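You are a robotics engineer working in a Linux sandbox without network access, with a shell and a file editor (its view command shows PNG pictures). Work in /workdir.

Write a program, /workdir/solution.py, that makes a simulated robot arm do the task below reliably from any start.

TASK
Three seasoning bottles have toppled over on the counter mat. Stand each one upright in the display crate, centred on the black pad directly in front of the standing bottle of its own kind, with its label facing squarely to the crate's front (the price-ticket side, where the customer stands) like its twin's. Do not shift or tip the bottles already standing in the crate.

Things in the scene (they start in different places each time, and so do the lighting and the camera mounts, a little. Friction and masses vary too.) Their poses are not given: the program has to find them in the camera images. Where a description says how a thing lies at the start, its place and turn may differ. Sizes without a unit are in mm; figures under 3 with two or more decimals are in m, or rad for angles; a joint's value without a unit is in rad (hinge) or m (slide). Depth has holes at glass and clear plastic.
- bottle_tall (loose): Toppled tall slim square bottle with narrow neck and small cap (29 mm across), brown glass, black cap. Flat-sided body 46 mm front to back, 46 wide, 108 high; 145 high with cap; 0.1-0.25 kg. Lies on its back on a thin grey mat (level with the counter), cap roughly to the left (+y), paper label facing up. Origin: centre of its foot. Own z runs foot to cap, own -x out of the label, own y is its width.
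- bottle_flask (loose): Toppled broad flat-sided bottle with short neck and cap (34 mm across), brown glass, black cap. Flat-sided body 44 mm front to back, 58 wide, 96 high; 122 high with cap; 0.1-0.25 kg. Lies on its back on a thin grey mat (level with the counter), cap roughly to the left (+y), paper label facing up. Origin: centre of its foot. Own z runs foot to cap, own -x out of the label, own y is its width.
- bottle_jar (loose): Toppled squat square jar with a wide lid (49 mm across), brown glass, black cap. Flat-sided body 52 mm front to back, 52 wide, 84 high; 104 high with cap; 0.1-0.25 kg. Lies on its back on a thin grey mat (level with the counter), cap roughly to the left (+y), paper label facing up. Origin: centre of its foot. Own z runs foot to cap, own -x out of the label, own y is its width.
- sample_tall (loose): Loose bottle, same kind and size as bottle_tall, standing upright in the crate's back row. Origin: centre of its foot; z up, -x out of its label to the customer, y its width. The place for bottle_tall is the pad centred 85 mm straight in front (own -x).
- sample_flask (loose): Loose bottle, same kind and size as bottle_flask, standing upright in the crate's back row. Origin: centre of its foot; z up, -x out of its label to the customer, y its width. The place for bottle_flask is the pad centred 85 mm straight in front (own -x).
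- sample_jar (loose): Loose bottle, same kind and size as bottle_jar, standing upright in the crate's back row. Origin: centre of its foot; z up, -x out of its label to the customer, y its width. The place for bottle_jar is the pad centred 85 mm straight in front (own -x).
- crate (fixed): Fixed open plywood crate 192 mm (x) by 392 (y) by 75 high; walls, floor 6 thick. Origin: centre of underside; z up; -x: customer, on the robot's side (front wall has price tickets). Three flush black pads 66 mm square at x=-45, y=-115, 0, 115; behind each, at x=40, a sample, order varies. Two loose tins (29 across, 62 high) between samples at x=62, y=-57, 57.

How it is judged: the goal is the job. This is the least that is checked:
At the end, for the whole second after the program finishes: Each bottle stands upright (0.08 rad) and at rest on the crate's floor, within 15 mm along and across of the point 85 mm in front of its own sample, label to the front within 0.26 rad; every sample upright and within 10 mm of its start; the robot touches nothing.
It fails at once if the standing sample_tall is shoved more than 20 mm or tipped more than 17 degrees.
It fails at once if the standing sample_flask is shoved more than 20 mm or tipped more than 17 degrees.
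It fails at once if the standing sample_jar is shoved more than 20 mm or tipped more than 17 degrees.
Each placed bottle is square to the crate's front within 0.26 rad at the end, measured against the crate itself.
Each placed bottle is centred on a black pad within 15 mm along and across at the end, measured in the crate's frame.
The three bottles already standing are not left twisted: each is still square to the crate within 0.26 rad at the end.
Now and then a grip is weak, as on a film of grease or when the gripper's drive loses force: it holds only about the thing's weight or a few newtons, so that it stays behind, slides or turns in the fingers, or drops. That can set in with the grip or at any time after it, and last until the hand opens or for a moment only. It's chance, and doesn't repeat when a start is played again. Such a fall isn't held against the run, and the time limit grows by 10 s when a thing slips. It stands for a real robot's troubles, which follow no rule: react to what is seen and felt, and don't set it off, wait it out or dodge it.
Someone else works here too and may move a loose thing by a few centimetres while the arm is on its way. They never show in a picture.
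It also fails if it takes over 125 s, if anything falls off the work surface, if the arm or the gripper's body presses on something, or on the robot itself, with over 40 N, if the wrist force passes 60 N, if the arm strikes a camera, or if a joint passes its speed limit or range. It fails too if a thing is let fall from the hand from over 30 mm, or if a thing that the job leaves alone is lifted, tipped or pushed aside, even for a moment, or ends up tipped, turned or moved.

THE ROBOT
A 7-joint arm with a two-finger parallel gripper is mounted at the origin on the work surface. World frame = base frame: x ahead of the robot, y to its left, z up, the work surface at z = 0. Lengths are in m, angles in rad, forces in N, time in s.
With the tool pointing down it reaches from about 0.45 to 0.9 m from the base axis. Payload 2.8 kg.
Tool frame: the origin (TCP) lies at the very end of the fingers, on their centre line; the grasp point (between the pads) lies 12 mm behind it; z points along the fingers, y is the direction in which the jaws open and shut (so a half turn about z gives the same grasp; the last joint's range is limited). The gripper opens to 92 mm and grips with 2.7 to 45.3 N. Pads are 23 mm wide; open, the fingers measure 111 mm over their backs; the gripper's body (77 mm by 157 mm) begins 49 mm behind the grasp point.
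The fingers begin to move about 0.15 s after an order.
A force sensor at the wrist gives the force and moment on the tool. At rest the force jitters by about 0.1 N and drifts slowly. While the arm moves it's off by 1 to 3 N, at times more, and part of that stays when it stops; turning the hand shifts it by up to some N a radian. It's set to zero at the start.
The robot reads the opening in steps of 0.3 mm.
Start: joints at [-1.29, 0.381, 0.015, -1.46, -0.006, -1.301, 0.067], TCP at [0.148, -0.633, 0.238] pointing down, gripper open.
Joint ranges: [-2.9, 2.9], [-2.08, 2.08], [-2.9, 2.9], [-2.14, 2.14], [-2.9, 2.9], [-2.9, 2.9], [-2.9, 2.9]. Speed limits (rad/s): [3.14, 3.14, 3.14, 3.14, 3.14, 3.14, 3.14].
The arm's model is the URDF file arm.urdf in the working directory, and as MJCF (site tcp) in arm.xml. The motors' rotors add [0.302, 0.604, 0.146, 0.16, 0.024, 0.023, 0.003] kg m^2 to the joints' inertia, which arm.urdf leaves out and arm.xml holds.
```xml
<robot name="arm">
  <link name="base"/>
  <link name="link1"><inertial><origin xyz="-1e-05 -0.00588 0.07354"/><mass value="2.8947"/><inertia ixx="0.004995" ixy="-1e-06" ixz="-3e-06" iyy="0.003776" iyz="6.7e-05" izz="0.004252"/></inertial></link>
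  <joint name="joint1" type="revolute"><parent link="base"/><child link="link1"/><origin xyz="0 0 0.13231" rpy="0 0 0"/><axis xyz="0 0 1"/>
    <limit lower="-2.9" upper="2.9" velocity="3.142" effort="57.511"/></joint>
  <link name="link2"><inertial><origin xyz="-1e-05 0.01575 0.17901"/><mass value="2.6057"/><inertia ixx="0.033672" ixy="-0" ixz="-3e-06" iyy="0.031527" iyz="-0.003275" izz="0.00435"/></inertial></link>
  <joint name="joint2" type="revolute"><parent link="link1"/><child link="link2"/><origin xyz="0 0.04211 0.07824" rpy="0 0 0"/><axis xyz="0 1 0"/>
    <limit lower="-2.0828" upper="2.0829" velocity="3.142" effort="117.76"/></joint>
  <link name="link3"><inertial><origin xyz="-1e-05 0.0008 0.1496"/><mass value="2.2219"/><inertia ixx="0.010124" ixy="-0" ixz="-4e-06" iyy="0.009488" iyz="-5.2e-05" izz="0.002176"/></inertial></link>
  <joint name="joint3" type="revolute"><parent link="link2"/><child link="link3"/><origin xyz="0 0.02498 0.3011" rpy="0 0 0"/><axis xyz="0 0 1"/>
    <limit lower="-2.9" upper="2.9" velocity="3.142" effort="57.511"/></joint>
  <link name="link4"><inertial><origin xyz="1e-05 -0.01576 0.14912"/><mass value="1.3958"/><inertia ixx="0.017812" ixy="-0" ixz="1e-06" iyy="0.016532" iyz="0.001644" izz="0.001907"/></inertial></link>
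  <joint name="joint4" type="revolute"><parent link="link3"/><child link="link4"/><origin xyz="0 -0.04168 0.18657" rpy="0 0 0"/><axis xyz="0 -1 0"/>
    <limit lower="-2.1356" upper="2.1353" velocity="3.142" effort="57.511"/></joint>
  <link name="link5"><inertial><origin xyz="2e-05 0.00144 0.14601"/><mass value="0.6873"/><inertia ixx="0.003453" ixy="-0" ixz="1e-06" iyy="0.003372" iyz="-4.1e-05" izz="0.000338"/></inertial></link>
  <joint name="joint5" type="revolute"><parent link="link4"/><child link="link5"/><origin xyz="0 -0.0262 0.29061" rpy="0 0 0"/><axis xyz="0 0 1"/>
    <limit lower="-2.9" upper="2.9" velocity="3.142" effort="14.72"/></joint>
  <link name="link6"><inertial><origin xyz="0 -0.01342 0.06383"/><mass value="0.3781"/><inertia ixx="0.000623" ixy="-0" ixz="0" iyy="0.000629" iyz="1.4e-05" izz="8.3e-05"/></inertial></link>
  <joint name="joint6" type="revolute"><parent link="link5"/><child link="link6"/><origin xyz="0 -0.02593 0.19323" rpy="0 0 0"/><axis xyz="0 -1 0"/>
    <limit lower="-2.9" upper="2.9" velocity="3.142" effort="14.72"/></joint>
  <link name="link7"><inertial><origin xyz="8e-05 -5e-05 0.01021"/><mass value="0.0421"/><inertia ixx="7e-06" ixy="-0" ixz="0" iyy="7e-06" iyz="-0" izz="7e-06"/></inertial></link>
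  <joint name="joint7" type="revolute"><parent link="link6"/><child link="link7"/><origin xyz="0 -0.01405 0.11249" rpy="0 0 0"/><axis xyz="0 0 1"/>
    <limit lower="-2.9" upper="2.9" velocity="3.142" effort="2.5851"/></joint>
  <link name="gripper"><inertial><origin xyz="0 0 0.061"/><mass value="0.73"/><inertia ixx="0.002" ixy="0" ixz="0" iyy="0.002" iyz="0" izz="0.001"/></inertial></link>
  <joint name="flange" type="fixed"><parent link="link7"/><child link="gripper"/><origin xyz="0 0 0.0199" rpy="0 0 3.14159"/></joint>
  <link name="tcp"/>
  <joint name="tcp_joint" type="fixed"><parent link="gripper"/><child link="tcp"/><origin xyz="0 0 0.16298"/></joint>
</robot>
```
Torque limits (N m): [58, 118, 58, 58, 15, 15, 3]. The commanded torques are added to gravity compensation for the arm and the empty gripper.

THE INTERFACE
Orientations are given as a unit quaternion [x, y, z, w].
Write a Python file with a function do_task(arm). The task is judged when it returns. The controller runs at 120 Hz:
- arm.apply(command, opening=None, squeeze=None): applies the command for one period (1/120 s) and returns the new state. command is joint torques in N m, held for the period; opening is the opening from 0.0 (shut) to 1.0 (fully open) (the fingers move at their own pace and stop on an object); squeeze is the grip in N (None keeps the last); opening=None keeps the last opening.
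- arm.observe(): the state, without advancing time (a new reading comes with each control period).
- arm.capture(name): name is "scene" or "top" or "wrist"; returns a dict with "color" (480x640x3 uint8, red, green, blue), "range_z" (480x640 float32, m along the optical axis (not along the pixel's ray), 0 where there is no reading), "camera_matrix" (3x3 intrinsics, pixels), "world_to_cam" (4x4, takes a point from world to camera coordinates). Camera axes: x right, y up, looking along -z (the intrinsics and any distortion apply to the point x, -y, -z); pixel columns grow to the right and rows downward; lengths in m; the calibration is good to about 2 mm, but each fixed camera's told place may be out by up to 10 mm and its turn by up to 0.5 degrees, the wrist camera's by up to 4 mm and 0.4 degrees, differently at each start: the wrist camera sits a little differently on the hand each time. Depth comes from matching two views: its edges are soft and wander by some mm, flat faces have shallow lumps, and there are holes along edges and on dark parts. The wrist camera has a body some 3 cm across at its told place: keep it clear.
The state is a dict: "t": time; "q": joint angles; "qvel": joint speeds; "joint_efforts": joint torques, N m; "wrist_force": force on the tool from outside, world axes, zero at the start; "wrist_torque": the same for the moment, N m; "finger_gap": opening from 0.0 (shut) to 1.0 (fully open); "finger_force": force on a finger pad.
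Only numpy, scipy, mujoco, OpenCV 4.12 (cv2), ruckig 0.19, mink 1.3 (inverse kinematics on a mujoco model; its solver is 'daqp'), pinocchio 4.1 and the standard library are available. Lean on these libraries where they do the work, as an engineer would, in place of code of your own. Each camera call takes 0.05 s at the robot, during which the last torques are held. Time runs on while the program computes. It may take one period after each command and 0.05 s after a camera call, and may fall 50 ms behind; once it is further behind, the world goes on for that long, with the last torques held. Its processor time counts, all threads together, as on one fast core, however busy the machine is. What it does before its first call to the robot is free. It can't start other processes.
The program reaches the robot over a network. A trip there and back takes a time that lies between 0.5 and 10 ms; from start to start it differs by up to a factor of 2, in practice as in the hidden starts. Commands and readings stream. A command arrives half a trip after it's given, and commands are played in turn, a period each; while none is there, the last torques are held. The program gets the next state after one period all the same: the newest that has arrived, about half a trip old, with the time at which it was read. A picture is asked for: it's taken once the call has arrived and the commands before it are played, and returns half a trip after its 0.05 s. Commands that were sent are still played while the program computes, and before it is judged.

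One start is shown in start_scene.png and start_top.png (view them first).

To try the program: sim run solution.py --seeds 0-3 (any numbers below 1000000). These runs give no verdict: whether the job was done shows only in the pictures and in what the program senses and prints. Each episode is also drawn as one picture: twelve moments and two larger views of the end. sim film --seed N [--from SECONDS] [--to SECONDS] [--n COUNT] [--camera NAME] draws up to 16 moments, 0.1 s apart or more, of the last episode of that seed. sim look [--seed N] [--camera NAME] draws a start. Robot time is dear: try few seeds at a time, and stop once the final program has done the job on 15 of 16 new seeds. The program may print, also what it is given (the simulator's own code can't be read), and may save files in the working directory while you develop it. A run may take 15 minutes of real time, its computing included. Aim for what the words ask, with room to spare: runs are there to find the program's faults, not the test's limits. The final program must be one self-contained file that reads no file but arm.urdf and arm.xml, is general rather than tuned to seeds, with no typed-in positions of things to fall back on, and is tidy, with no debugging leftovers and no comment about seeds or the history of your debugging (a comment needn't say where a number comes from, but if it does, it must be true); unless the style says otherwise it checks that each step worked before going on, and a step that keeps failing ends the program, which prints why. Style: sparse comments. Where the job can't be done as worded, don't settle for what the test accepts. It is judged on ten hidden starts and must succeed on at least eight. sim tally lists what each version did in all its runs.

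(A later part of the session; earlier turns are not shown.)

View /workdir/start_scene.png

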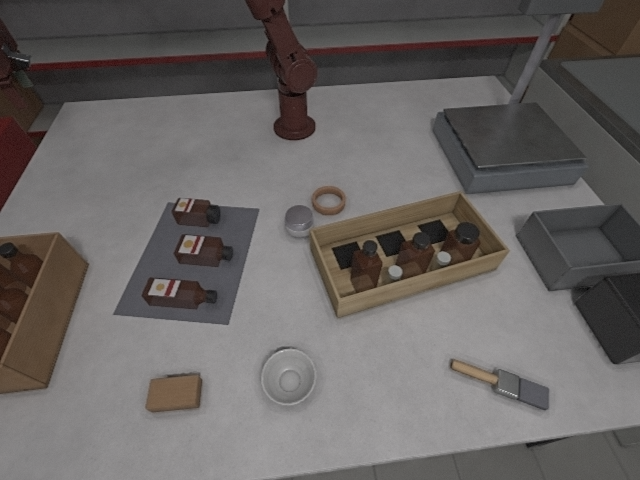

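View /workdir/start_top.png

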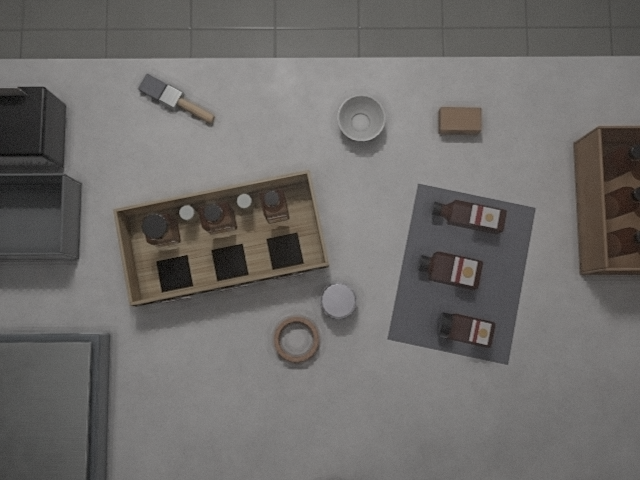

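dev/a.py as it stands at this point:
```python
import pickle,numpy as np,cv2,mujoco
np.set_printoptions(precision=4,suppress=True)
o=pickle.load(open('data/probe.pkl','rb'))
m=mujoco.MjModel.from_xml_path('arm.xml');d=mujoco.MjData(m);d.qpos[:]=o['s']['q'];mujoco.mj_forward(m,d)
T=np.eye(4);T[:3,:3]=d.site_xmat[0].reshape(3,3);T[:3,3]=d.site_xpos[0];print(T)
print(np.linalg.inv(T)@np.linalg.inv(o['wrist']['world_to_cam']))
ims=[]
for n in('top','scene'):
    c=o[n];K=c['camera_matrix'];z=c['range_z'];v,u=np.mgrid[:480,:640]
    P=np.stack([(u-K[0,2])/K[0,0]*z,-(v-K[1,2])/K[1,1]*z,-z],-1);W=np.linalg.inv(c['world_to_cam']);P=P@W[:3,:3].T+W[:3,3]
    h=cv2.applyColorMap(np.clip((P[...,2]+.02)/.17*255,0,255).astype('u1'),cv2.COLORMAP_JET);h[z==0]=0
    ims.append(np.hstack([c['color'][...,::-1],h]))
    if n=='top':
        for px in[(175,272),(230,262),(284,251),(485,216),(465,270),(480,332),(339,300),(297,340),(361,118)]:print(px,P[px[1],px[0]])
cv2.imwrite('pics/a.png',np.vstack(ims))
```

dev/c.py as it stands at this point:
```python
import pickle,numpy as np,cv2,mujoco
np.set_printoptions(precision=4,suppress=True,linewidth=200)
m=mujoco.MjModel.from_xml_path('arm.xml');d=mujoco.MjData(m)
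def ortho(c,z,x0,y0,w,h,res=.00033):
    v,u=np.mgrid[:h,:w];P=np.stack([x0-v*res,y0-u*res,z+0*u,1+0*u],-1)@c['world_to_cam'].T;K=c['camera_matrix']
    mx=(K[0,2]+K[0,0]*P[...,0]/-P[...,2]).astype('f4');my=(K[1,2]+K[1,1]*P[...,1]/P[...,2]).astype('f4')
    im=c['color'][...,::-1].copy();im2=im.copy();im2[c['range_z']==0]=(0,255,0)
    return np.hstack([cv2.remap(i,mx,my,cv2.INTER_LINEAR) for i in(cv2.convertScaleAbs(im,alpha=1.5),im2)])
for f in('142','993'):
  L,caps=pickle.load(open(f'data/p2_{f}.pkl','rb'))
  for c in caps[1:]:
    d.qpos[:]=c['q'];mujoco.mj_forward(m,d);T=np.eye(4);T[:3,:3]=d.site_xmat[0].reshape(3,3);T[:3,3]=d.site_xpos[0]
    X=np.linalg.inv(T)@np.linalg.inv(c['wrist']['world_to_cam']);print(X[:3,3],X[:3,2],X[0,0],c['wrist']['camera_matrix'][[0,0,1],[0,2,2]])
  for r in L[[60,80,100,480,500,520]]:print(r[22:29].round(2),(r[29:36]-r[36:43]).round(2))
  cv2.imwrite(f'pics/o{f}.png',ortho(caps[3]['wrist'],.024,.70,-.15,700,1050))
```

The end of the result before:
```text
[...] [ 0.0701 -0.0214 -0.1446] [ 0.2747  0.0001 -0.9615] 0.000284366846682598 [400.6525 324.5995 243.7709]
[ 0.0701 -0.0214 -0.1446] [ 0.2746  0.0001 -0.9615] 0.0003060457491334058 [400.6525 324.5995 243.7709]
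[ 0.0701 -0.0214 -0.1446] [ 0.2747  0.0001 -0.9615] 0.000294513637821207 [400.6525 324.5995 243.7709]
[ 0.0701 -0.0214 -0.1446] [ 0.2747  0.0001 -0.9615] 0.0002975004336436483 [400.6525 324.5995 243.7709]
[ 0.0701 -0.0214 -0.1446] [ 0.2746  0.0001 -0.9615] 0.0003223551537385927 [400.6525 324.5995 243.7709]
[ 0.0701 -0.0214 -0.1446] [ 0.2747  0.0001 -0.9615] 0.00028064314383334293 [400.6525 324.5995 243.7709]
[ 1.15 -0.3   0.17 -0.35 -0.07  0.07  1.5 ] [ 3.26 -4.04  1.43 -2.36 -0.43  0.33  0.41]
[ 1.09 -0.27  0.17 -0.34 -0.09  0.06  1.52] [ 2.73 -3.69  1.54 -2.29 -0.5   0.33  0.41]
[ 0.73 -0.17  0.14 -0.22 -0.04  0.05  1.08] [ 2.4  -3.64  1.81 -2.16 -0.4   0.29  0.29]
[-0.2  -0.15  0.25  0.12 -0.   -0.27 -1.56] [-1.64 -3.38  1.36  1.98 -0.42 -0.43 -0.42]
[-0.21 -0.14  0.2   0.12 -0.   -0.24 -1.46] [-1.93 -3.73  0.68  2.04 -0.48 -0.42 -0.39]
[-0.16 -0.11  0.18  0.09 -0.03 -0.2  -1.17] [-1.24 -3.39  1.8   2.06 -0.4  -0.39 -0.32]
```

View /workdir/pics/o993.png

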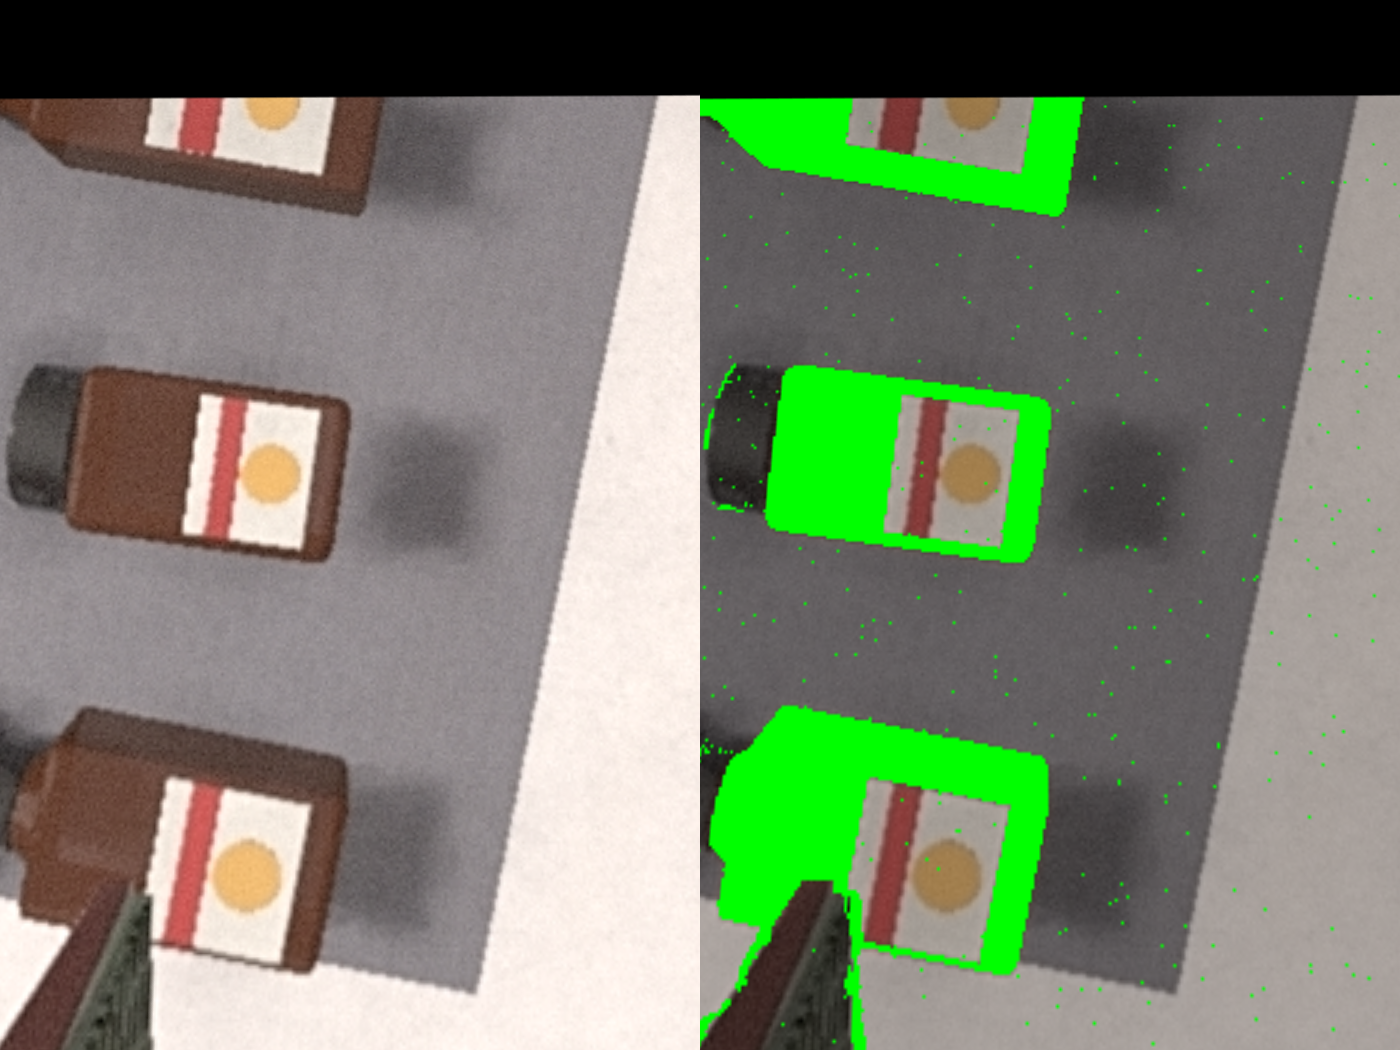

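```bash
cd /workdir; python3 - <<'E'
import mujoco,numpy as np,pickle,scipy
print(mujoco.__version__,np.__version__,scipy.__version__,mujoco.mj_multiRay.__doc__)
L=np.vstack([pickle.load(open(f'data/p2_{f}.pkl','rb'))[0] for f in('142','993')])
m=mujoco.MjModel.from_xml_path('arm.xml');d=mujoco.MjData(m)
G=[]
for r in L:
    d.qpos[:]=r[15:22];mujoco.mj_forward(m,d);G.append(d.qfrc_bias.copy())
G=np.array(G)
for j in range(7):
    v=L[:,22+j];k=abs(v)>.06;y=(L[:,29+j]-L[:,36+j])[k];A=np.c_[np.sign(v),v,np.ones(len(v))][k]
    c=np.linalg.lstsq(A,y,rcond=None)[0];print(j,c.round(3),(A@c-y).std().round(3),abs(G[k,j]).mean().round(1),abs(v).max().round(2))
E
MUJOCO_GL=osmesa python3 -c "
import mujoco;m=mujoco.MjModel.from_xml_path('arm.xml');mujoco.Renderer(m)" 2>&1 | tail -1; MUJOCO_GL=egl python3 -c "
import mujoco;m=mujoco.MjModel.from_xml_path('arm.xml');mujoco.Renderer(m)" 2>&1 | tail -1
cat > dev/p1.py <<'E'
"""Stand three toppled bottles on their pads in the display crate.

A hand that has picked up a lying bottle cannot reach all the pads, so each bottle is first stood
up on the counter and then taken again from above. Every move is planned from a fresh look.
"""
import itertools
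import time
from dataclasses import dataclass

import cv2
import mink
import mujoco
import numpy as np
import ruckig
from scipy import ndimage, optimize
from scipy.interpolate import CubicSpline
from scipy.spatial.transform import Rotation

cv2.setNumThreads(1)

DT = 1 / 120
TIME_LIMIT = 125.0
UP = np.array([0.0, 0.0, 1.0])

CRATE_HALF = np.array([0.096, 0.196])
CRATE_HEIGHT, PLY = 0.075, 0.006
PAD_X, SAMPLE_X, PAD_HALF = -0.045, 0.040, 0.033
SLOTS_Y = (-0.115, 0.0, 0.115)

MAX_GAP = 0.092
GRASP_BEHIND_TCP, PALM_BEHIND_TCP = 0.012, 0.061
PALM_HALF = np.array([0.0385, 0.0785])
SQUEEZE = 42.0


class TaskFailed(Exception):
    pass


# ---------------------------------------------------------------- geometry

def pose(position=(0, 0, 0), rotation=None):
    T = np.eye(4)
    T[:3, 3] = position
    if rotation is not None:
        T[:3, :3] = rotation
    return T


def turn(rotvec):
    return cv2.Rodrigues(np.asarray(rotvec, float))[0]


def rotvec(R):
    return Rotation.from_matrix(R).as_rotvec()


def planar(x, y, yaw, z=0.0):
    return pose((x, y, z), turn(yaw * UP))


def inverse(T):
    return pose(-T[:3, :3].T @ T[:3, 3], T[:3, :3].T)


def move(T, points):
    return points @ T[:3, :3].T + T[:3, 3]


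def shifted(T, offset):
    return pose(T[:3, 3] + offset, T[:3, :3])


def difference(A, B):
    """Distance and angle between two poses."""
    cosine = (np.sum(A[:3, :3] * B[:3, :3]) - 1) / 2
    return np.linalg.norm(A[:3, 3] - B[:3, 3]), np.arccos(np.clip(cosine, -1, 1))


def line(A, B, step=0.012):
    distance, angle = difference(A, B)
    spin = rotvec(B[:3, :3] @ A[:3, :3].T)
    shares = np.linspace(0, 1, 3 + int((distance + 0.1 * angle) / step))
    return [pose(A[:3, 3] + s * (B[:3, 3] - A[:3, 3]), turn(s * spin) @ A[:3, :3]) for s in shares]


def box_points(low, high, step):
    axes = [np.linspace(a, b, 1 + int(np.ceil((b - a) / step))) for a, b in zip(low, high)]
    points = np.stack(np.meshgrid(*axes), -1).reshape(-1, 3)
    return points[(np.isclose(points, low) | np.isclose(points, high)).any(1)]


def cylinder_points(radius, low, high, step):
    square = box_points((-radius, -radius, low), (radius, radius, high), step)
    square[:, :2] *= radius / np.maximum(np.linalg.norm(square[:, :2], axis=1, keepdims=True), radius)
    return square


class Shape:
    """A kind of bottle, sizes in mm. Its frame is at the centre of the body; z to the cap, -x out of the label."""

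    def __init__(self, name, depth, width, body, height, cap, cap_height, shoulder, label):
        self.name = name
        self.half = np.array([depth, width, body]) / 2000
        x, y, z = self.half
        top, radius = height / 1000 - z, cap / 2000
        cap_low, shoulder = top - cap_height / 1000, shoulder / 1000
        label_width, label_low, label_high = np.array(label) / 1000
        self.reach = float(np.hypot(top, radius))
        model = mujoco.MjModel.from_xml_string(f"""<mujoco><worldbody>
            <geom type="box" size="{x - 0.0005} {y - 0.0005} {z}"/>
            <geom type="ellipsoid" size="{x - 0.001} {y - 0.001} {shoulder}" pos="0 0 {z}"/>
            <geom type="cylinder" size="{0.85 * radius}" fromto="0 0 {z} 0 0 {cap_low}"/>
            <geom type="box" size="0.0003 {label_width / 2} {(label_high - label_low) / 2}"
                  pos="{-x} 0 {(label_low + label_high) / 2 - z}"/>
            <geom type="cylinder" size="{radius}" fromto="0 0 {cap_low} 0 0 {top}"/>
            </worldbody></mujoco>""")
        self.model, self.data = model, mujoco.MjData(model)
        mujoco.mj_forward(model, self.data)
        self.dense, self.points = (
            np.vstack([box_points(-self.half, self.half, step), cylinder_points(radius, z, top, step),
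                       cylinder_points(min(x, y), z, z + shoulder / 2, step)]) for step in (0.003, 0.011))

    def cast(self, T, origin, rays):
        """The part that each ray meets (-1 none, 0 to 2 glass, 3 label, 4 cap) and its range."""
        R = T[:3, :3]
        part, distance = np.empty(len(rays), np.int32), np.empty(len(rays))
        mujoco.mj_multiRay(self.model, self.data, (origin - T[:3, 3]) @ R, (rays @ R).ravel(), None, True, -1,
                           part, distance, None, len(rays), 10.0)
        return part, distance

    def resting(self, xy, R, floor):
        return pose((*xy, floor - (self.points @ R[2]).min()), R)


LABEL, CAP = 3, 4
SHAPES = (Shape("tall", 46, 46, 108, 145, 29, 16, 14, (40, 12, 68)),
          Shape("flask", 44, 58, 96, 122, 34, 16, 10, (50, 11, 60)),
          Shape("jar", 52, 52, 84, 104, 49, 18, 2, (45, 10, 50)))
UPRIGHT, ON_CAP = np.eye(3), turn((np.pi, 0, 0))
LYING = [turn((0, np.pi / 2, 0)) @ turn(k * np.pi / 2 * UP) for k in range(4)]


# ---------------------------------------------------------------- vision

PIXEL_ORDER = np.random.default_rng(0).permutation(480 * 640)
PIXELS = np.c_[PIXEL_ORDER % 640, PIXEL_ORDER // 640]


class View:
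    """One picture; the camera frame is x right, y down, z ahead."""

    def __init__(self, name, shot):
        self.name, self.color, self.depth = name, shot["color"], shot["range_z"]
        K = shot["camera_matrix"]
        self.focal, self.centre = np.diag(K)[:2], K[:2, 2]
        self.told = np.linalg.inv(shot["world_to_cam"]) @ np.diag([1.0, -1.0, -1.0, 1.0])
        self.T = self.told
        holes = cv2.morphologyEx((self.depth == 0).astype(np.uint8), cv2.MORPH_OPEN, np.ones((3, 3), np.uint8))
        red, green, _ = cv2.split(cv2.blur(self.color, (5, 5)))
        self.glass = (holes > 0) & (red > cv2.add(green, 3))

    def rays(self, pixels):
        """World directions, scaled to unit depth."""
        return np.c_[(pixels - self.centre) / self.focal, np.ones(len(pixels))] @ self.T[:3, :3].T

    def project(self, points):
        local = move(inverse(self.T), points)
        return local[..., :2] / np.maximum(local[..., 2:], 1e-3) * self.focal + self.centre

    def on_plane(self, pixels, z):
        rays = self.rays(pixels)
        return self.T[:3, 3] + rays * ((z - self.T[2, 3]) / rays[:, 2:])

    def points(self, pixels):
        return self.T[:3, 3] + self.rays(pixels) * self.depth[pixels[:, 1], pixels[:, 0], None]

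    def colors(self, points):
        return cv2.remap(self.color.astype(np.float32), self.project(points).astype(np.float32), None,
                         cv2.INTER_LINEAR)

    def outline(self, bottles, margin):
        mask = np.zeros(self.depth.shape, np.uint8)
        for bottle in bottles:
            points = move(bottle.T, bottle.shape.points + margin * np.sign(bottle.shape.points))
            cv2.fillConvexPoly(mask, cv2.convexHull(self.project(points).clip(-2000, 2000).astype(np.int32)), 1)
        return mask > 0


def match_pads(view, around, half_size, yaws):
    """Coarse crate pose (x, y, yaw): three dark squares on wood, in the picture warped to the crate's floor."""
    cell, reach = 0.004, 44
    ticks = np.arange(-half_size - reach * cell, half_size + reach * cell, cell)
    grid = np.stack(np.meshgrid(around[0] + ticks, around[1] + ticks, [PLY], indexing="ij"), -1)[:, :, 0]
    color = view.colors(grid)
    balance = np.median(view.color[::8, ::8].reshape(-1, 3) + 1.0, axis=0)
    wood = color[..., 0] - color[..., 2] * np.clip(balance[0] / balance[2], 0.9, 1.15) + 0.2 * color[..., 0]
    offsets = np.moveaxis(np.mgrid[-reach:reach + 1, -reach:reach + 1], 0, -1) * cell
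    best = (-np.inf, None)
    for yaw in yaws:
        local = offsets @ turn(yaw * UP)[:2, :2]
        distance = np.min([abs(local - (0, y)).max(-1) for y in SLOTS_Y], axis=0)
        pad, rim = distance < PAD_HALF, (distance >= PAD_HALF) & (distance < PAD_HALF + 0.012)
        template = (rim / rim.sum() - pad / pad.sum()).astype(np.float32)
        _, score, _, (j, i) = cv2.minMaxLoc(cv2.matchTemplate(wood.astype(np.float32), template, cv2.TM_CCORR))
        if score > best[0]:
            best = (score, (*move(planar(*grid[i + reach, j + reach, :2], yaw), np.array([-PAD_X, 0, 0]))[:2], yaw))
    return np.array(best[1])


def pad_edges(view, crate):
    """Pixels on the pads' edges, with each edge's normal and offset in the crate's frame."""
    across, along = np.arange(-0.008, 0.0081, 0.0005), np.linspace(-0.006, 0.006, 7)
    normals = np.array([[1, 0, 0], [-1, 0, 0], [0, 1, 0], [0, -1, 0]], float)
    edges = [(np.array([PAD_X, y, PLY]) + PAD_HALF * n + s * np.cross(UP, n), n)
             for y in SLOTS_Y for n in normals for s in (-0.02, 0, 0.02)]
    spots, normals = map(np.array, zip(*edges))
    strips = (spots[:, None, None] + across[:, None] * normals[:, None, None]
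              + along[:, None, None] * np.cross(UP, normals)[:, None, None])
    world = move(planar(*crate), strips.reshape(len(spots), -1, 3))
    profile = view.colors(world)[..., 0].reshape(strips.shape[:3]).mean(1)
    slope = ndimage.gaussian_filter1d(profile, 2, axis=1, order=1, mode="nearest")
    weight = np.maximum(slope - 0.6 * slope.max(1, keepdims=True), 0) + 1e-9
    found = spots + normals * (weight @ across / weight.sum(1))[:, None]
    pixels = view.project(move(planar(*crate), found))
    inner, outer = profile[:, :5].mean(1), profile[:, -5:].mean(1)
    good = (outer > 1.4 * inner + 5) & (abs(pixels - (320, 240)) < (305, 225)).all(1)
    return pixels[good], normals[good], np.sum(spots * normals, 1)[good]


def calibrate(views, crate):
    """Fit the crate's pose and a correction of each camera's mount to the pads and the counter's plane."""
    names = ("wrist", "top", "scene")
    spread = np.repeat([0.002, 0.004, 0.005, 0.005, 0.005, 0.005], 3)
    row = move(planar(*crate), np.array([PAD_X, 0, 0]))
    data = []
    for view in views:
        edges = pad_edges(view, match_pads(view, row, 0.04, crate[2] + np.array([-0.025, 0, 0.025])))
        points = view.points(PIXELS[:600])
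        outside = (abs(move(inverse(planar(*crate)), points)[:, :2]) > CRATE_HALF + 0.04).any(1)
        near = np.linalg.norm(points - row, axis=1) < 0.7
        data.append((view, *edges, PIXELS[:600][outside & near & (abs(points[:, 2]) < 0.025)]))

    def unpack(x):
        steps = (x[:18] * spread).reshape(3, 6)
        return {n: pose(s[:3], turn(s[3:])) for n, s in zip(names, steps)}, planar(*(crate + 0.01 * x[18:]))

    def errors(x):
        mounts, T = unpack(x)
        edge, plane = [], []
        for view, pixels, normals, offsets, counter in data:
            view.T = view.told @ mounts[view.name]
            edge.append(np.sum(move(inverse(T), view.on_plane(pixels, PLY)) * normals, 1) - offsets)
            plane.append(view.points(counter)[:, 2])
        return edge, plane

    def residuals(x):
        edge, plane = errors(x)
        return np.concatenate([np.concatenate(edge) / 0.0008, np.concatenate(plane) / 0.003, 0.7 * x[:18]])

    x = optimize.least_squares(residuals, np.zeros(21), loss="soft_l1", max_nfev=12).x
    x = optimize.least_squares(residuals, x, loss="cauchy", max_nfev=8).x
    agreeing = [np.sum(abs(e) < 0.002) for e in errors(x)[0]]
    if sum(n for n, view in zip(agreeing, views) if view.name == "wrist") < 24:
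        raise TaskFailed("the crate's pads were not found")
    return unpack(x)


class Evidence:
    """The pixels around one place in all views, against which bottle poses are scored.

    Glass gives no depth, label and cap do, and whatever is nearer than the bottle says nothing.
    """
    WEIGHT = {"wrist": 1.0, "top": 0.7, "scene": 0.4}

    def __init__(self, views, centre, radius, others, pause, count=900):
        self.pause, self.sets = pause, []
        for view in views:
            origin = view.T[:3, 3]
            disc = np.pi * (radius * view.focal[0] / np.linalg.norm(centre - origin)) ** 2
            pixels = PIXELS[:int(count * len(PIXELS) / disc)]
            rays = view.rays(pixels)
            length = np.linalg.norm(rays, axis=1)
            along = rays @ (centre - origin) / length
            keep = (along > 0) & (np.sum((centre - origin) ** 2) - along ** 2 < radius ** 2)
            pixels, rays, length = pixels[keep], rays[keep] / length[keep, None], length[keep]
            seen = view.depth[pixels[:, 1], pixels[:, 0]] * length
            glass = view.glass[pixels[:, 1], pixels[:, 0]]
            if glass.any():
                for other in others:
                    grown = view.outline([other], 0.003)
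                    glass &= ~grown[pixels[:, 1], pixels[:, 0]]
            keep = glass | (seen > np.linalg.norm(centre - origin) - radius) & (seen > 0)
            if keep.sum() > 20:
                self.sets.append((self.WEIGHT[view.name], origin, rays[keep], seen[keep], glass[keep]))
            pause()
        self.glass = sum(weight * glass.sum() for weight, *_, glass in self.sets)

    def votes(self, shape, T):
        """Weighted counts of pixels for and against the pose, and of the glass pixels that it covers."""
        self.pause()
        total = np.zeros(3)
        for weight, origin, rays, seen, glass in self.sets:
            part, distance = shape.cast(T, origin, rays)
            hit = part >= 0
            part, beyond, glass = part[hit], seen[hit] - distance[hit], glass[hit]
            clear, label, cap = part < LABEL, part == LABEL, part == CAP
            close = np.maximum(1 - (beyond / 0.015) ** 2, 0)
            agree = np.count_nonzero(clear & glass) + close @ label + 0.5 * close @ cap
            against = (np.count_nonzero(clear & (beyond > -0.004) | label & (glass | (beyond > 0.015)))
                       + 0.5 * np.count_nonzero(cap & (glass | (beyond > 0.02))))
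            total += weight * np.array([agree, against, np.count_nonzero(glass)])
        return total

    def score(self, shape, T):
        agree, against, _ = self.votes(shape, T)
        return agree - against

    def quality(self, shape, T):
        agree, against, covered = self.votes(shape, T)
        return agree / (agree + against + self.glass - covered + 5)

    def refine(self, shape, T, freedoms, steps=(0.005, 0.002)):
        """Best pose near T; freedoms has a row (shift, turn) in world axes for each way it may move."""
        freedoms = np.asarray(freedoms, float) * (1, 1, 1, 18, 18, 18)

        def at(x):
            twist = x @ freedoms
            return pose(T[:3, 3] + twist[:3], turn(twist[3:]) @ T[:3, :3])

        n = len(freedoms)
        x = np.zeros(n)
        for step in steps:
            options = dict(initial_simplex=x + step * np.vstack([np.zeros(n), np.eye(n)]),
                           xatol=step / 5, fatol=np.inf, maxfev=18 * n)
            x = optimize.minimize(lambda x: -self.score(shape, at(x)), x, method="Nelder-Mead", options=options).x
        return at(x)

    def best(self, shape, poses, freedoms, keep):
        poses = sorted(poses, key=lambda T: -self.score(shape, T))[:keep]
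        return max((self.refine(shape, T, freedoms, (0.012,)) for T in poses), key=lambda T: self.score(shape, T))


FREE = np.eye(6)
ON_FLOOR = FREE[[0, 1, 5]]


def glass_spots(views, known):
    """Places on the counter where the fixed cameras see glass that is none of the known bottles."""
    cell, votes = 0.01, 1.0
    grid = np.stack(np.meshgrid(np.arange(0.1, 1.0, cell), np.arange(-0.7, 0.7, cell), [0.035], indexing="ij"), -1)[:, :, 0]
    votes = 0
    for view in views:
        if view.name != "wrist":
            glass = cv2.blur((view.glass & ~view.outline(known, 0.005)).astype(np.float32), (5, 5))
            votes = votes + cv2.remap(glass, view.project(grid).astype(np.float32), None, cv2.INTER_LINEAR)
    votes = ndimage.gaussian_filter(votes, (2.2, 2.6))
    return grid[(votes == ndimage.maximum_filter(votes, 7)) & (votes > 0.12)]


@dataclass(eq=False)
class Bottle:
    shape: Shape
    T: np.ndarray
    goal: np.ndarray = None
    lost: bool = False
E
cat > dev/t1.py <<'E'
import sys,pickle,time;sys.path.insert(0,'dev')
from p1 import *
np.set_printoptions(precision=4,suppress=True,linewidth=200)
import p1
def draw(v,bs,sc=1):
    im=cv2.convertScaleAbs(v.color[...,::-1],alpha=1.4);vv,u=np.mgrid[:480,:640];r=v.rays(np.c_[u.ravel(),vv.ravel()]);r/=np.linalg.norm(r,axis=1)[:,None]
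    for b in bs:
        p=b.shape.cast(b.T,v.T[:3,3],r)[0].reshape(480,640);p=np.where((p>=0)&(p<3),0,p)
        e=(p!=np.roll(p,1,0))|(p!=np.roll(p,1,1));im[e]=(0,255,0)
    return im
if __name__=='__main__':
 for f in('142','993'):
  L,caps=pickle.load(open(f'data/p2_{f}.pkl','rb'))
  top,scene=View('top',caps[0]['top']),View('scene',caps[0]['scene']);W=[View('wrist',c['wrist']) for c in caps[1:7]]
  t=time.time();cr=match_pads(top,(.6,0),.45,np.arange(-.7,.71,.05));print(cr,time.time()-t)
  for ws in([3,4],[4,5],[3,4,5]):
    t=time.time();mounts,C=calibrate([top,scene]+[W[i] for i in ws],cr);print(time.time()-t,C[:2,3],rotvec(C[:3,:3])[2],[np.r_[m[:3,3],rotvec(m[:3,:3])]*1000 for m in mounts.values()])
  for v in W:v.T=v.told@mounts['wrist']
  for v in[top,scene]+W:
    P=v.points(PIXELS[:5000]);k=abs(P[:,2])<.005;px,n,o=pad_edges(v,(*C[:2,3],rotvec(C[:3,:3])[2]));e=np.sum(move(inverse(C),v.on_plane(px,PLY))*n,1)-o
    print(v.name,np.median(P[k,2]).round(4),len(e),np.median(e).round(4) if len(e) else '',e.std().round(4) if len(e) else '')
  bs=[]
  for s in glass_spots([top,scene],[]):
    t=time.time();ev=Evidence([top,scene],s,.09,[],lambda:0,500);res=[]
    for sh in SHAPES:
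      T=ev.best(sh,[sh.resting(s[:2],turn(a*UP)@LYING[0],0) for a in np.arange(0,6.28,.26)],ON_FLOOR,2);T=ev.refine(sh,T,ON_FLOOR);res.append((ev.quality(sh,T),sh,T))
    print(s,[round(r[0],2) for r in res],time.time()-t);q,sh,T=max(res,key=lambda r:r[0])
    if q>.6:bs.append(Bottle(sh,T))
  for b in bs:
    for vs in([top],[scene],[W[0]],[W[2]],[top,scene,W[0]]):
      t=time.time();ev=Evidence(vs,b.T[:3,3],b.shape.reach+.01,[o for o in bs if o is not b],lambda:0);T=ev.refine(b.shape,b.T,ON_FLOOR);print(b.shape.name,T[:3,3],np.arctan2(T[1,2],T[0,2]).round(3),ev.quality(b.shape,T).round(2),round(time.time()-t,3))
    b.T=T
  for y in SLOTS_Y:
    c=move(C,np.array([SAMPLE_X,y,.06]));ev=Evidence([top,W[3],W[4]],c,.06,[],lambda:0)
    r=[(ev.score(sh,T),sh,T) for sh in SHAPES for T in[sh.resting(c[:2],C[:3,:3],PLY)]];print([x[0].round() for x in r]);bs.append(Bottle(*max(r,key=lambda r:r[0])[1:]))
  cv2.imwrite(f'pics/o{f}.png',np.vstack([np.hstack([draw(v,bs) for v in p]) for p in((top,scene),(W[0],W[2]),(W[1],W[3]))]))
  pickle.dump((mounts,[(b.shape.name,b.T) for b in bs]),open(f'data/fit{f}.pkl','wb'))
E
OMP_NUM_THREADS=1 python3 dev/t1.py
```

```text
3.10.0 2.3.5 1.16.1 mj_multiRay(m: mujoco._structs.MjModel, d: mujoco._structs.MjData, pnt: typing.Annotated[numpy.typing.NDArray[numpy.float64], "[3, 1]"], vec: typing.Annotated[numpy.typing.NDArray[numpy.float64], "[m, 1]"], geomgroup: typing.Annotated[numpy.typing.NDArray[numpy.uint8], "[6, 1]"] | None, flg_static: bool, bodyexclude: typing.SupportsInt | typing.SupportsIndex, geomid: typing.Annotated[numpy.typing.NDArray[numpy.int32], "[m, 1]", "flags.writeable"], dist: typing.Annotated[numpy.typing.NDArray[numpy.float64], "[m, 1]", "flags.writeable"], normal: typing.Annotated[numpy.typing.NDArray[numpy.float64], "[m, 1]", "flags.writeable"] | None, nray: typing.SupportsInt | typing.SupportsIndex, cutoff: typing.SupportsFloat | typing.SupportsIndex) -> None

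Intersect multiple rays emanating from a single point, compute normals if given. Similar semantics to mj_ray, but vec, normal and dist are arrays. Geoms further than cutoff are ignored.

0 [1.199 1.569 0.051] 0.488 0.0 1.2
1 [ 3.722 -0.185 -0.099] 0.564 16.0 0.31
2 [1.304 1.089 0.035] 0.329 0.6 0.57
3 [ 2.054  0.539 -0.03 ] 0.182 9.9 0.36
4 [ 0.407  0.418 -0.025] 0.058 0.4 0.15
5 [0.267 0.627 0.002] 0.036 0.0 0.43
6 [0.048 0.239 0.   ] 0.007 0.0 1.57
AttributeError: 'NoneType' object has no attribute 'glGetError'
AttributeError: 'NoneType' object has no attribute 'eglQueryString'
[0.5523 0.2574 0.35  ] 0.06438875198364258
0.11849451065063477 [0.5603 0.2427] 0.34625418045750705 [array([ 3.0054, -3.1849,  2.3563,  3.7703,  1.457 ,  1.7784]), array([ 4.2515, -3.2532, -3.3391,  5.5295,  6.3804, -0.5742]), array([ 3.9679, -4.7871, -3.7995, -0.2024, -1.7965,  2.4106])]
0.11929106712341309 [0.5604 0.2427] 0.3463590770198071 [array([ 3.0981, -3.181 ,  2.4275,  3.6572,  1.4307,  1.8255]), array([ 4.326 , -3.5605, -3.372 ,  5.4049,  6.4055, -0.6634]), array([ 3.9585, -4.6616, -3.9016, -0.1704, -1.8624,  2.376 ])]
0.13816452026367188 [0.5604 0.2427] 0.3460234179964084 [array([ 3.1169, -3.2121,  2.3874,  3.6879,  1.2699,  2.1956]), array([ 4.2613, -3.4763, -3.3833,  5.4017,  6.4397, -0.3765]), array([ 3.8441, -4.7142, -3.8605, -0.1665, -1.7089,  2.5628])]
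top -0.0001 36 -0.0001 0.0005
scene 0.0 30 -0.0002 0.0003
wrist 0.0 0  
wrist -0.0001 0  
wrist 0.0001 0  
wrist 0.0001 36 -0.0003 0.0002
wrist 0.0 24 -0.0002 0.0001
wrist 0.0001 32 -0.0002 0.0002
[ 0.4   -0.24   0.035] [np.float64(0.63), np.float64(0.79), np.float64(0.62)] 0.09319949150085449
[ 0.5   -0.2    0.035] [np.float64(0.42), np.float64(0.43), np.float64(0.61)] 0.07671189308166504
[ 0.54  -0.61   0.035] [np.float64(0.47), np.float64(0.46), np.float64(0.4)] 0.06605911254882812
[0.55  0.37  0.035] [np.float64(0.39), np.float64(0.34), np.float64(0.42)] 0.08106160163879395
[0.6   0.25  0.035] [np.float64(0.37), np.float64(0.28), np.float64(0.32)] 0.06592035293579102
[ 0.61  -0.18   0.035] [np.float64(0.78), np.float64(0.61), np.float64(0.5)] 0.08948111534118652
[ 0.62  -0.6    0.035] [np.float64(0.27), np.float64(0.27), np.float64(0.24)] 0.07003617286682129
[0.64  0.15  0.035] [np.float64(0.36), np.float64(0.37), np.float64(0.42)] 0.07269954681396484
[ 0.7   -0.6    0.035] [np.float64(0.3), np.float64(0.35), np.float64(0.33)] 0.0739736557006836
flask [ 0.3983 -0.2699  0.022 ] 1.776 0.9 0.01
flask [ 0.3969 -0.2743  0.022 ] 1.802 0.93 0.011
flask [ 0.3978 -0.2718  0.022 ] 1.82 0.92 0.009
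flask [ 0.3982 -0.2712  0.022 ] 1.813 0.93 0.01
flask [ 0.3981 -0.272   0.022 ] 1.809 0.92 0.027
jar [ 0.5015 -0.2126  0.026 ] 1.869 0.89 0.011
jar [ 0.4994 -0.2142  0.026 ] 1.833 0.89 0.012
jar [ 0.5011 -0.2132  0.026 ] 1.847 0.91 0.009
jar [ 0.5028 -0.2138  0.026 ] 1.872 0.92 0.009
jar [ 0.5019 -0.2136  0.026 ] 1.862 0.89 0.027
tall [ 0.6178 -0.2124  0.023 ] 1.851 0.92 0.008
tall [ 0.6176 -0.2164  0.023 ] 1.862 0.9 0.009
tall [ 0.6177 -0.2139  0.023 ] 1.845 0.87 0.007
tall [ 0.6171 -0.2131  0.023 ] 1.84 0.93 0.008
tall [ 0.6178 -0.2133  0.023 ] 1.853 0.89 0.02
[np.float64(520.0), np.float64(227.0), np.float64(-159.0)]
[np.float64(-412.0), np.float64(-114.0), np.float64(523.0)]
[np.float64(302.0), np.float64(495.0), np.float64(135.0)]
[0.6148 0.2305 0.1   ] 0.05836009979248047
0.12133121490478516 [0.6022 0.2292] 0.1043740532369735 [array([ 0.389 , -4.0129, -1.7329,  1.524 , -3.1801, -1.4657]), array([-3.5881,  2.2486,  5.8324, -5.1235,  3.1141, -1.8148]), array([-3.1196, -0.1473, -8.166 , -2.0232, -4.7622,  4.9786])]
0.12763404846191406 [0.602  0.2292] 0.10435833424139467 [array([ 0.1869, -3.96  , -1.7337,  1.7111, -3.1635, -1.7262]), array([-3.8903,  2.2973,  5.8072, -5.2487,  3.3068, -1.8098]), array([-3.08  , -0.3354, -8.0543, -2.0436, -4.7501,  4.9613])]
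0.14643311500549316 [0.6021 0.2293] 0.10443183891130539 [array([ 0.1783, -3.9799, -1.7018,  1.4996, -3.0552, -1.5872]), array([-3.9315,  2.2327,  5.8144, -5.2447,  3.2983, -1.8729]), array([-2.957 , -0.2783, -8.0985, -2.0448, -4.8201,  4.8651])]
top 0.0003 36 -0.0006 0.0002
scene 0.0001 28 -0.0004 0.0005
wrist 0.0001 0  
wrist 0.0007 0  
wrist 0.0002 0  
wrist -0.0001 36 -0.0002 0.0004
wrist -0.0 24 -0.0001 0.0002
wrist 0.0 31 -0.0002 0.0003
[ 0.44  -0.19   0.035] [np.float64(0.67), np.float64(0.85), np.float64(0.62)] 0.0846700668334961
[ 0.54  -0.62   0.035] [np.float64(0.35), np.float64(0.37), np.float64(0.33)] 0.07970476150512695
[ 0.56  -0.21   0.035] [np.float64(0.44), np.float64(0.46), np.float64(0.6)] 0.07286572456359863
[ 0.61  -0.63   0.035] [np.float64(0.35), np.float64(0.28), np.float64(0.3)] 0.0691220760345459
[0.63  0.35  0.035] [np.float64(0.33), np.float64(0.37), np.float64(0.38)] 0.07663798332214355
[0.64  0.24  0.035] [np.float64(0.42), np.float64(0.34), np.float64(0.32)] 0.07281780242919922
[0.65  0.12  0.035] [np.float64(0.26), np.float64(0.36), np.float64(0.4)] 0.06740474700927734
[ 0.67  -0.18   0.035] [np.float64(0.85), np.float64(0.33), np.float64(0.61)] 0.0840754508972168
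[ 0.68  -0.62   0.035] [np.float64(0.48), np.float64(0.41), np.float64(0.36)] 0.0750420093536377
flask [ 0.4282 -0.2106  0.022 ] 1.37 0.92 0.009
flask [ 0.427 -0.216  0.022] 1.405 0.81 0.011
flask [ 0.4298 -0.2127  0.022 ] 1.392 0.89 0.009
flask [ 0.4288 -0.2127  0.022 ] 1.366 0.88 0.007
flask [ 0.4289 -0.2125  0.022 ] 1.381 0.88 0.034
tall [ 0.6672 -0.2183  0.023 ] 1.415 0.82 0.008
tall [ 0.6673 -0.2193  0.023 ] 1.399 0.73 0.009
tall [ 0.6689 -0.2174  0.023 ] 1.415 0.84 0.009
tall [ 0.669  -0.2177  0.023 ] 1.408 0.82 0.005
tall [ 0.6683 -0.2177  0.023 ] 1.409 0.8 0.022
[np.float64(-245.0), np.float64(-37.0), np.float64(557.0)]
[np.float64(579.0), np.float64(212.0), np.float64(-246.0)]
[np.float64(337.0), np.float64(550.0), np.float64(64.0)]
```

View /workdir/pics/o142.png

```bash
cd /workdir; cat > dev/t2.py <<'E'
import sys,pickle;sys.path.insert(0,'dev')
from p1 import *
base={'tall':(46,46,108,145,29),'flask':(44,58,96,122,34),'jar':(52,52,84,104,49)}
par={'tall':[16,14,40,12,68],'flask':[16,10,50,11,60],'jar':[18,2,45,10,50]}
mk=lambda n,p:Shape(n,*base[n],p[0],p[1],p[2:])
L,caps=pickle.load(open('data/p2_142.pkl','rb'));mounts,fit=pickle.load(open('data/fit142.pkl','rb'))
W=[View('wrist',c['wrist']) for c in caps[1:4]]
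for v in W:v.T=v.told@mounts['wrist']
bs=[Bottle(mk(n,par[n]),T) for n,T in fit[:3]]
for b in bs:
    n=b.shape.name;p=np.array(par[n],float);ev=Evidence(W,b.T[:3,3],.1,[o for o in bs if o is not b],lambda:0,8000)
    for it in range(3):
        b.T=ev.refine(mk(n,p),b.T,ON_FLOOR)
        for i in range(5):
            c=[p+np.eye(5)[i]*d for d in np.arange(-5,5.1,.5) if p[i]+d>.9 and (i or p[0]+d<base[n][3]-base[n][2])]
            def sc(p):
                sh=mk(n,p);a,g,c=ev.votes(sh,b.T);return c-g
            p=max(c,key=sc)
        print(n,p,ev.quality(mk(n,p),b.T),b.T[:3,3])
E
python3 dev/t2.py
```

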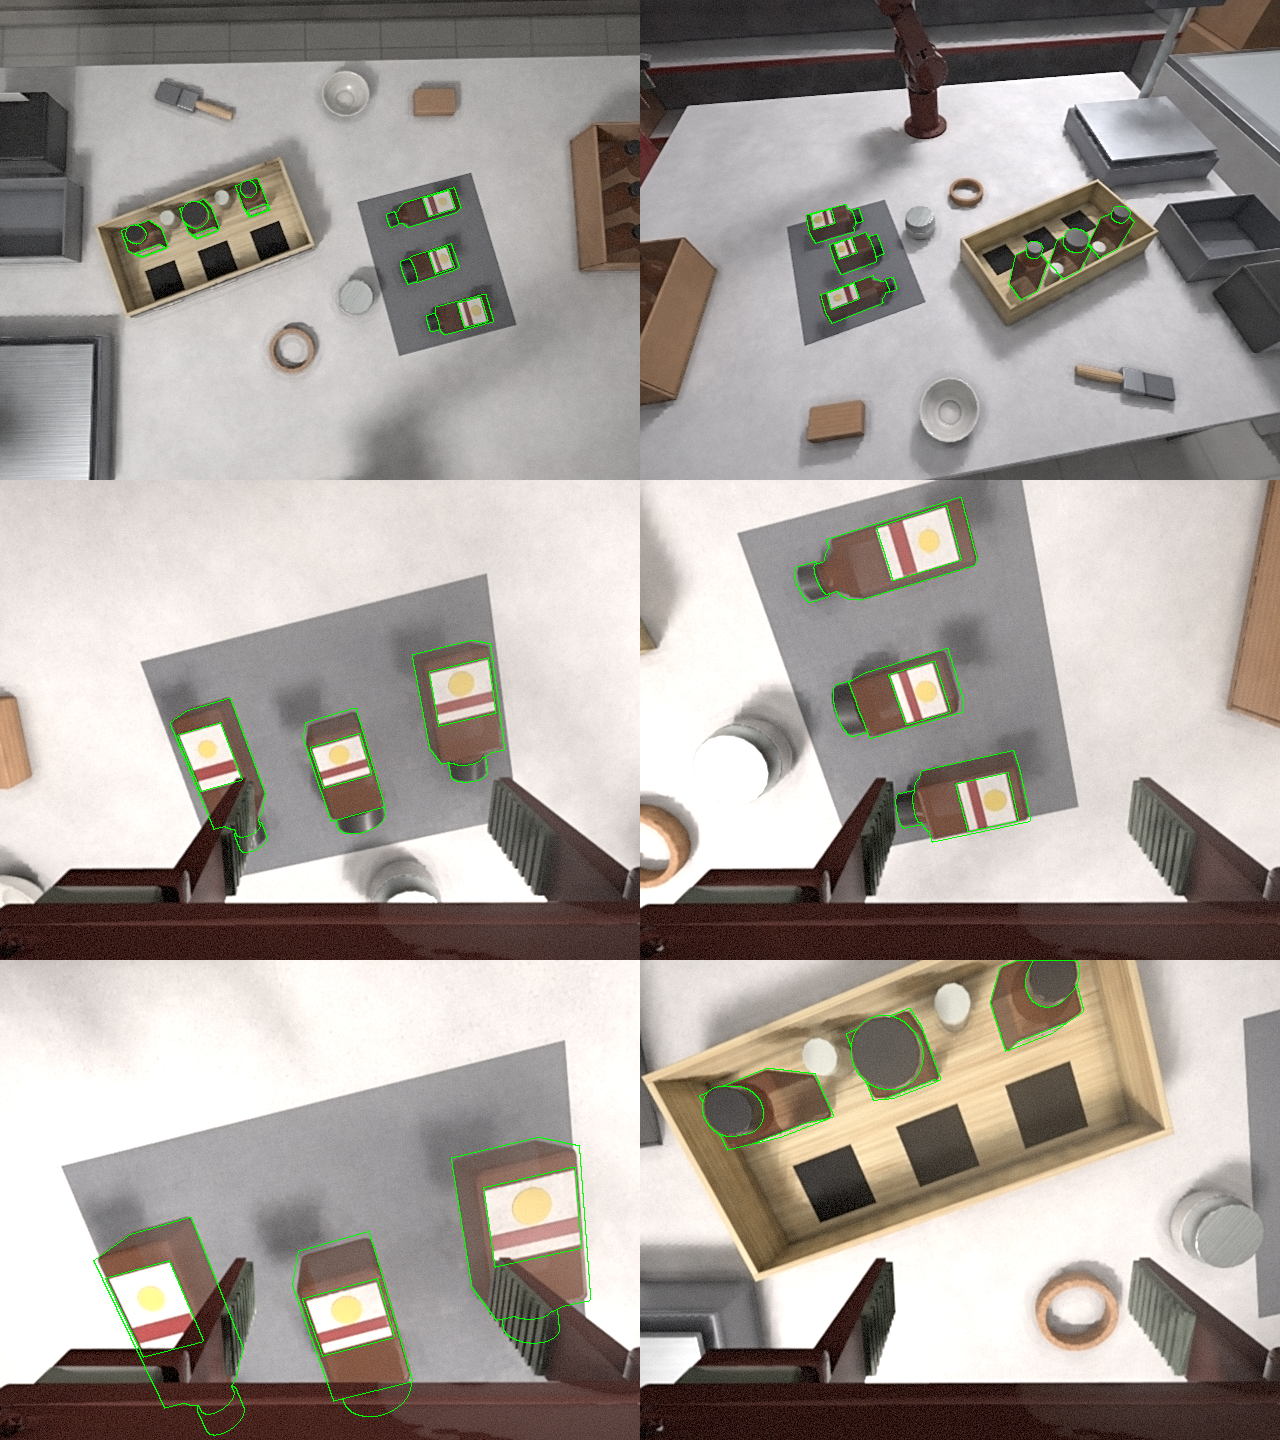

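```text
flask [19.5  5.  49.5 12.  56.5] 0.9342903791283861 [ 0.39804692 -0.27094124  0.022     ]
flask [18.5  1.  49.5 12.  56.5] 0.9360265858255576 [ 0.3980676  -0.27110985  0.022     ]
flask [18.5  1.  49.5 12.  56.5] 0.936687254364864 [ 0.3980679  -0.27098906  0.022     ]
jar [18.5  1.  41.  10.5 46.5] 0.9197474969505239 [ 0.50085342 -0.21250132  0.026     ]
jar [18.5  1.  42.5 10.5 46.5] 0.9258632288607187 [ 0.50083766 -0.21243574  0.026     ]
jar [18.5  1.  42.5 10.5 46.5] 0.9258632288607187 [ 0.50083766 -0.21243574  0.026     ]
tall [18.5 10.5 38.5 13.  68.5] 0.923121414656968 [ 0.61730802 -0.21346556  0.023     ]
tall [18.5  7.5 38.  13.5 68.5] 0.9296456044424888 [ 0.61712166 -0.2137828   0.023     ]
tall [18.5  7.5 38.5 13.5 68.5] 0.9325339488603728 [ 0.61731475 -0.21385848  0.023     ]
```

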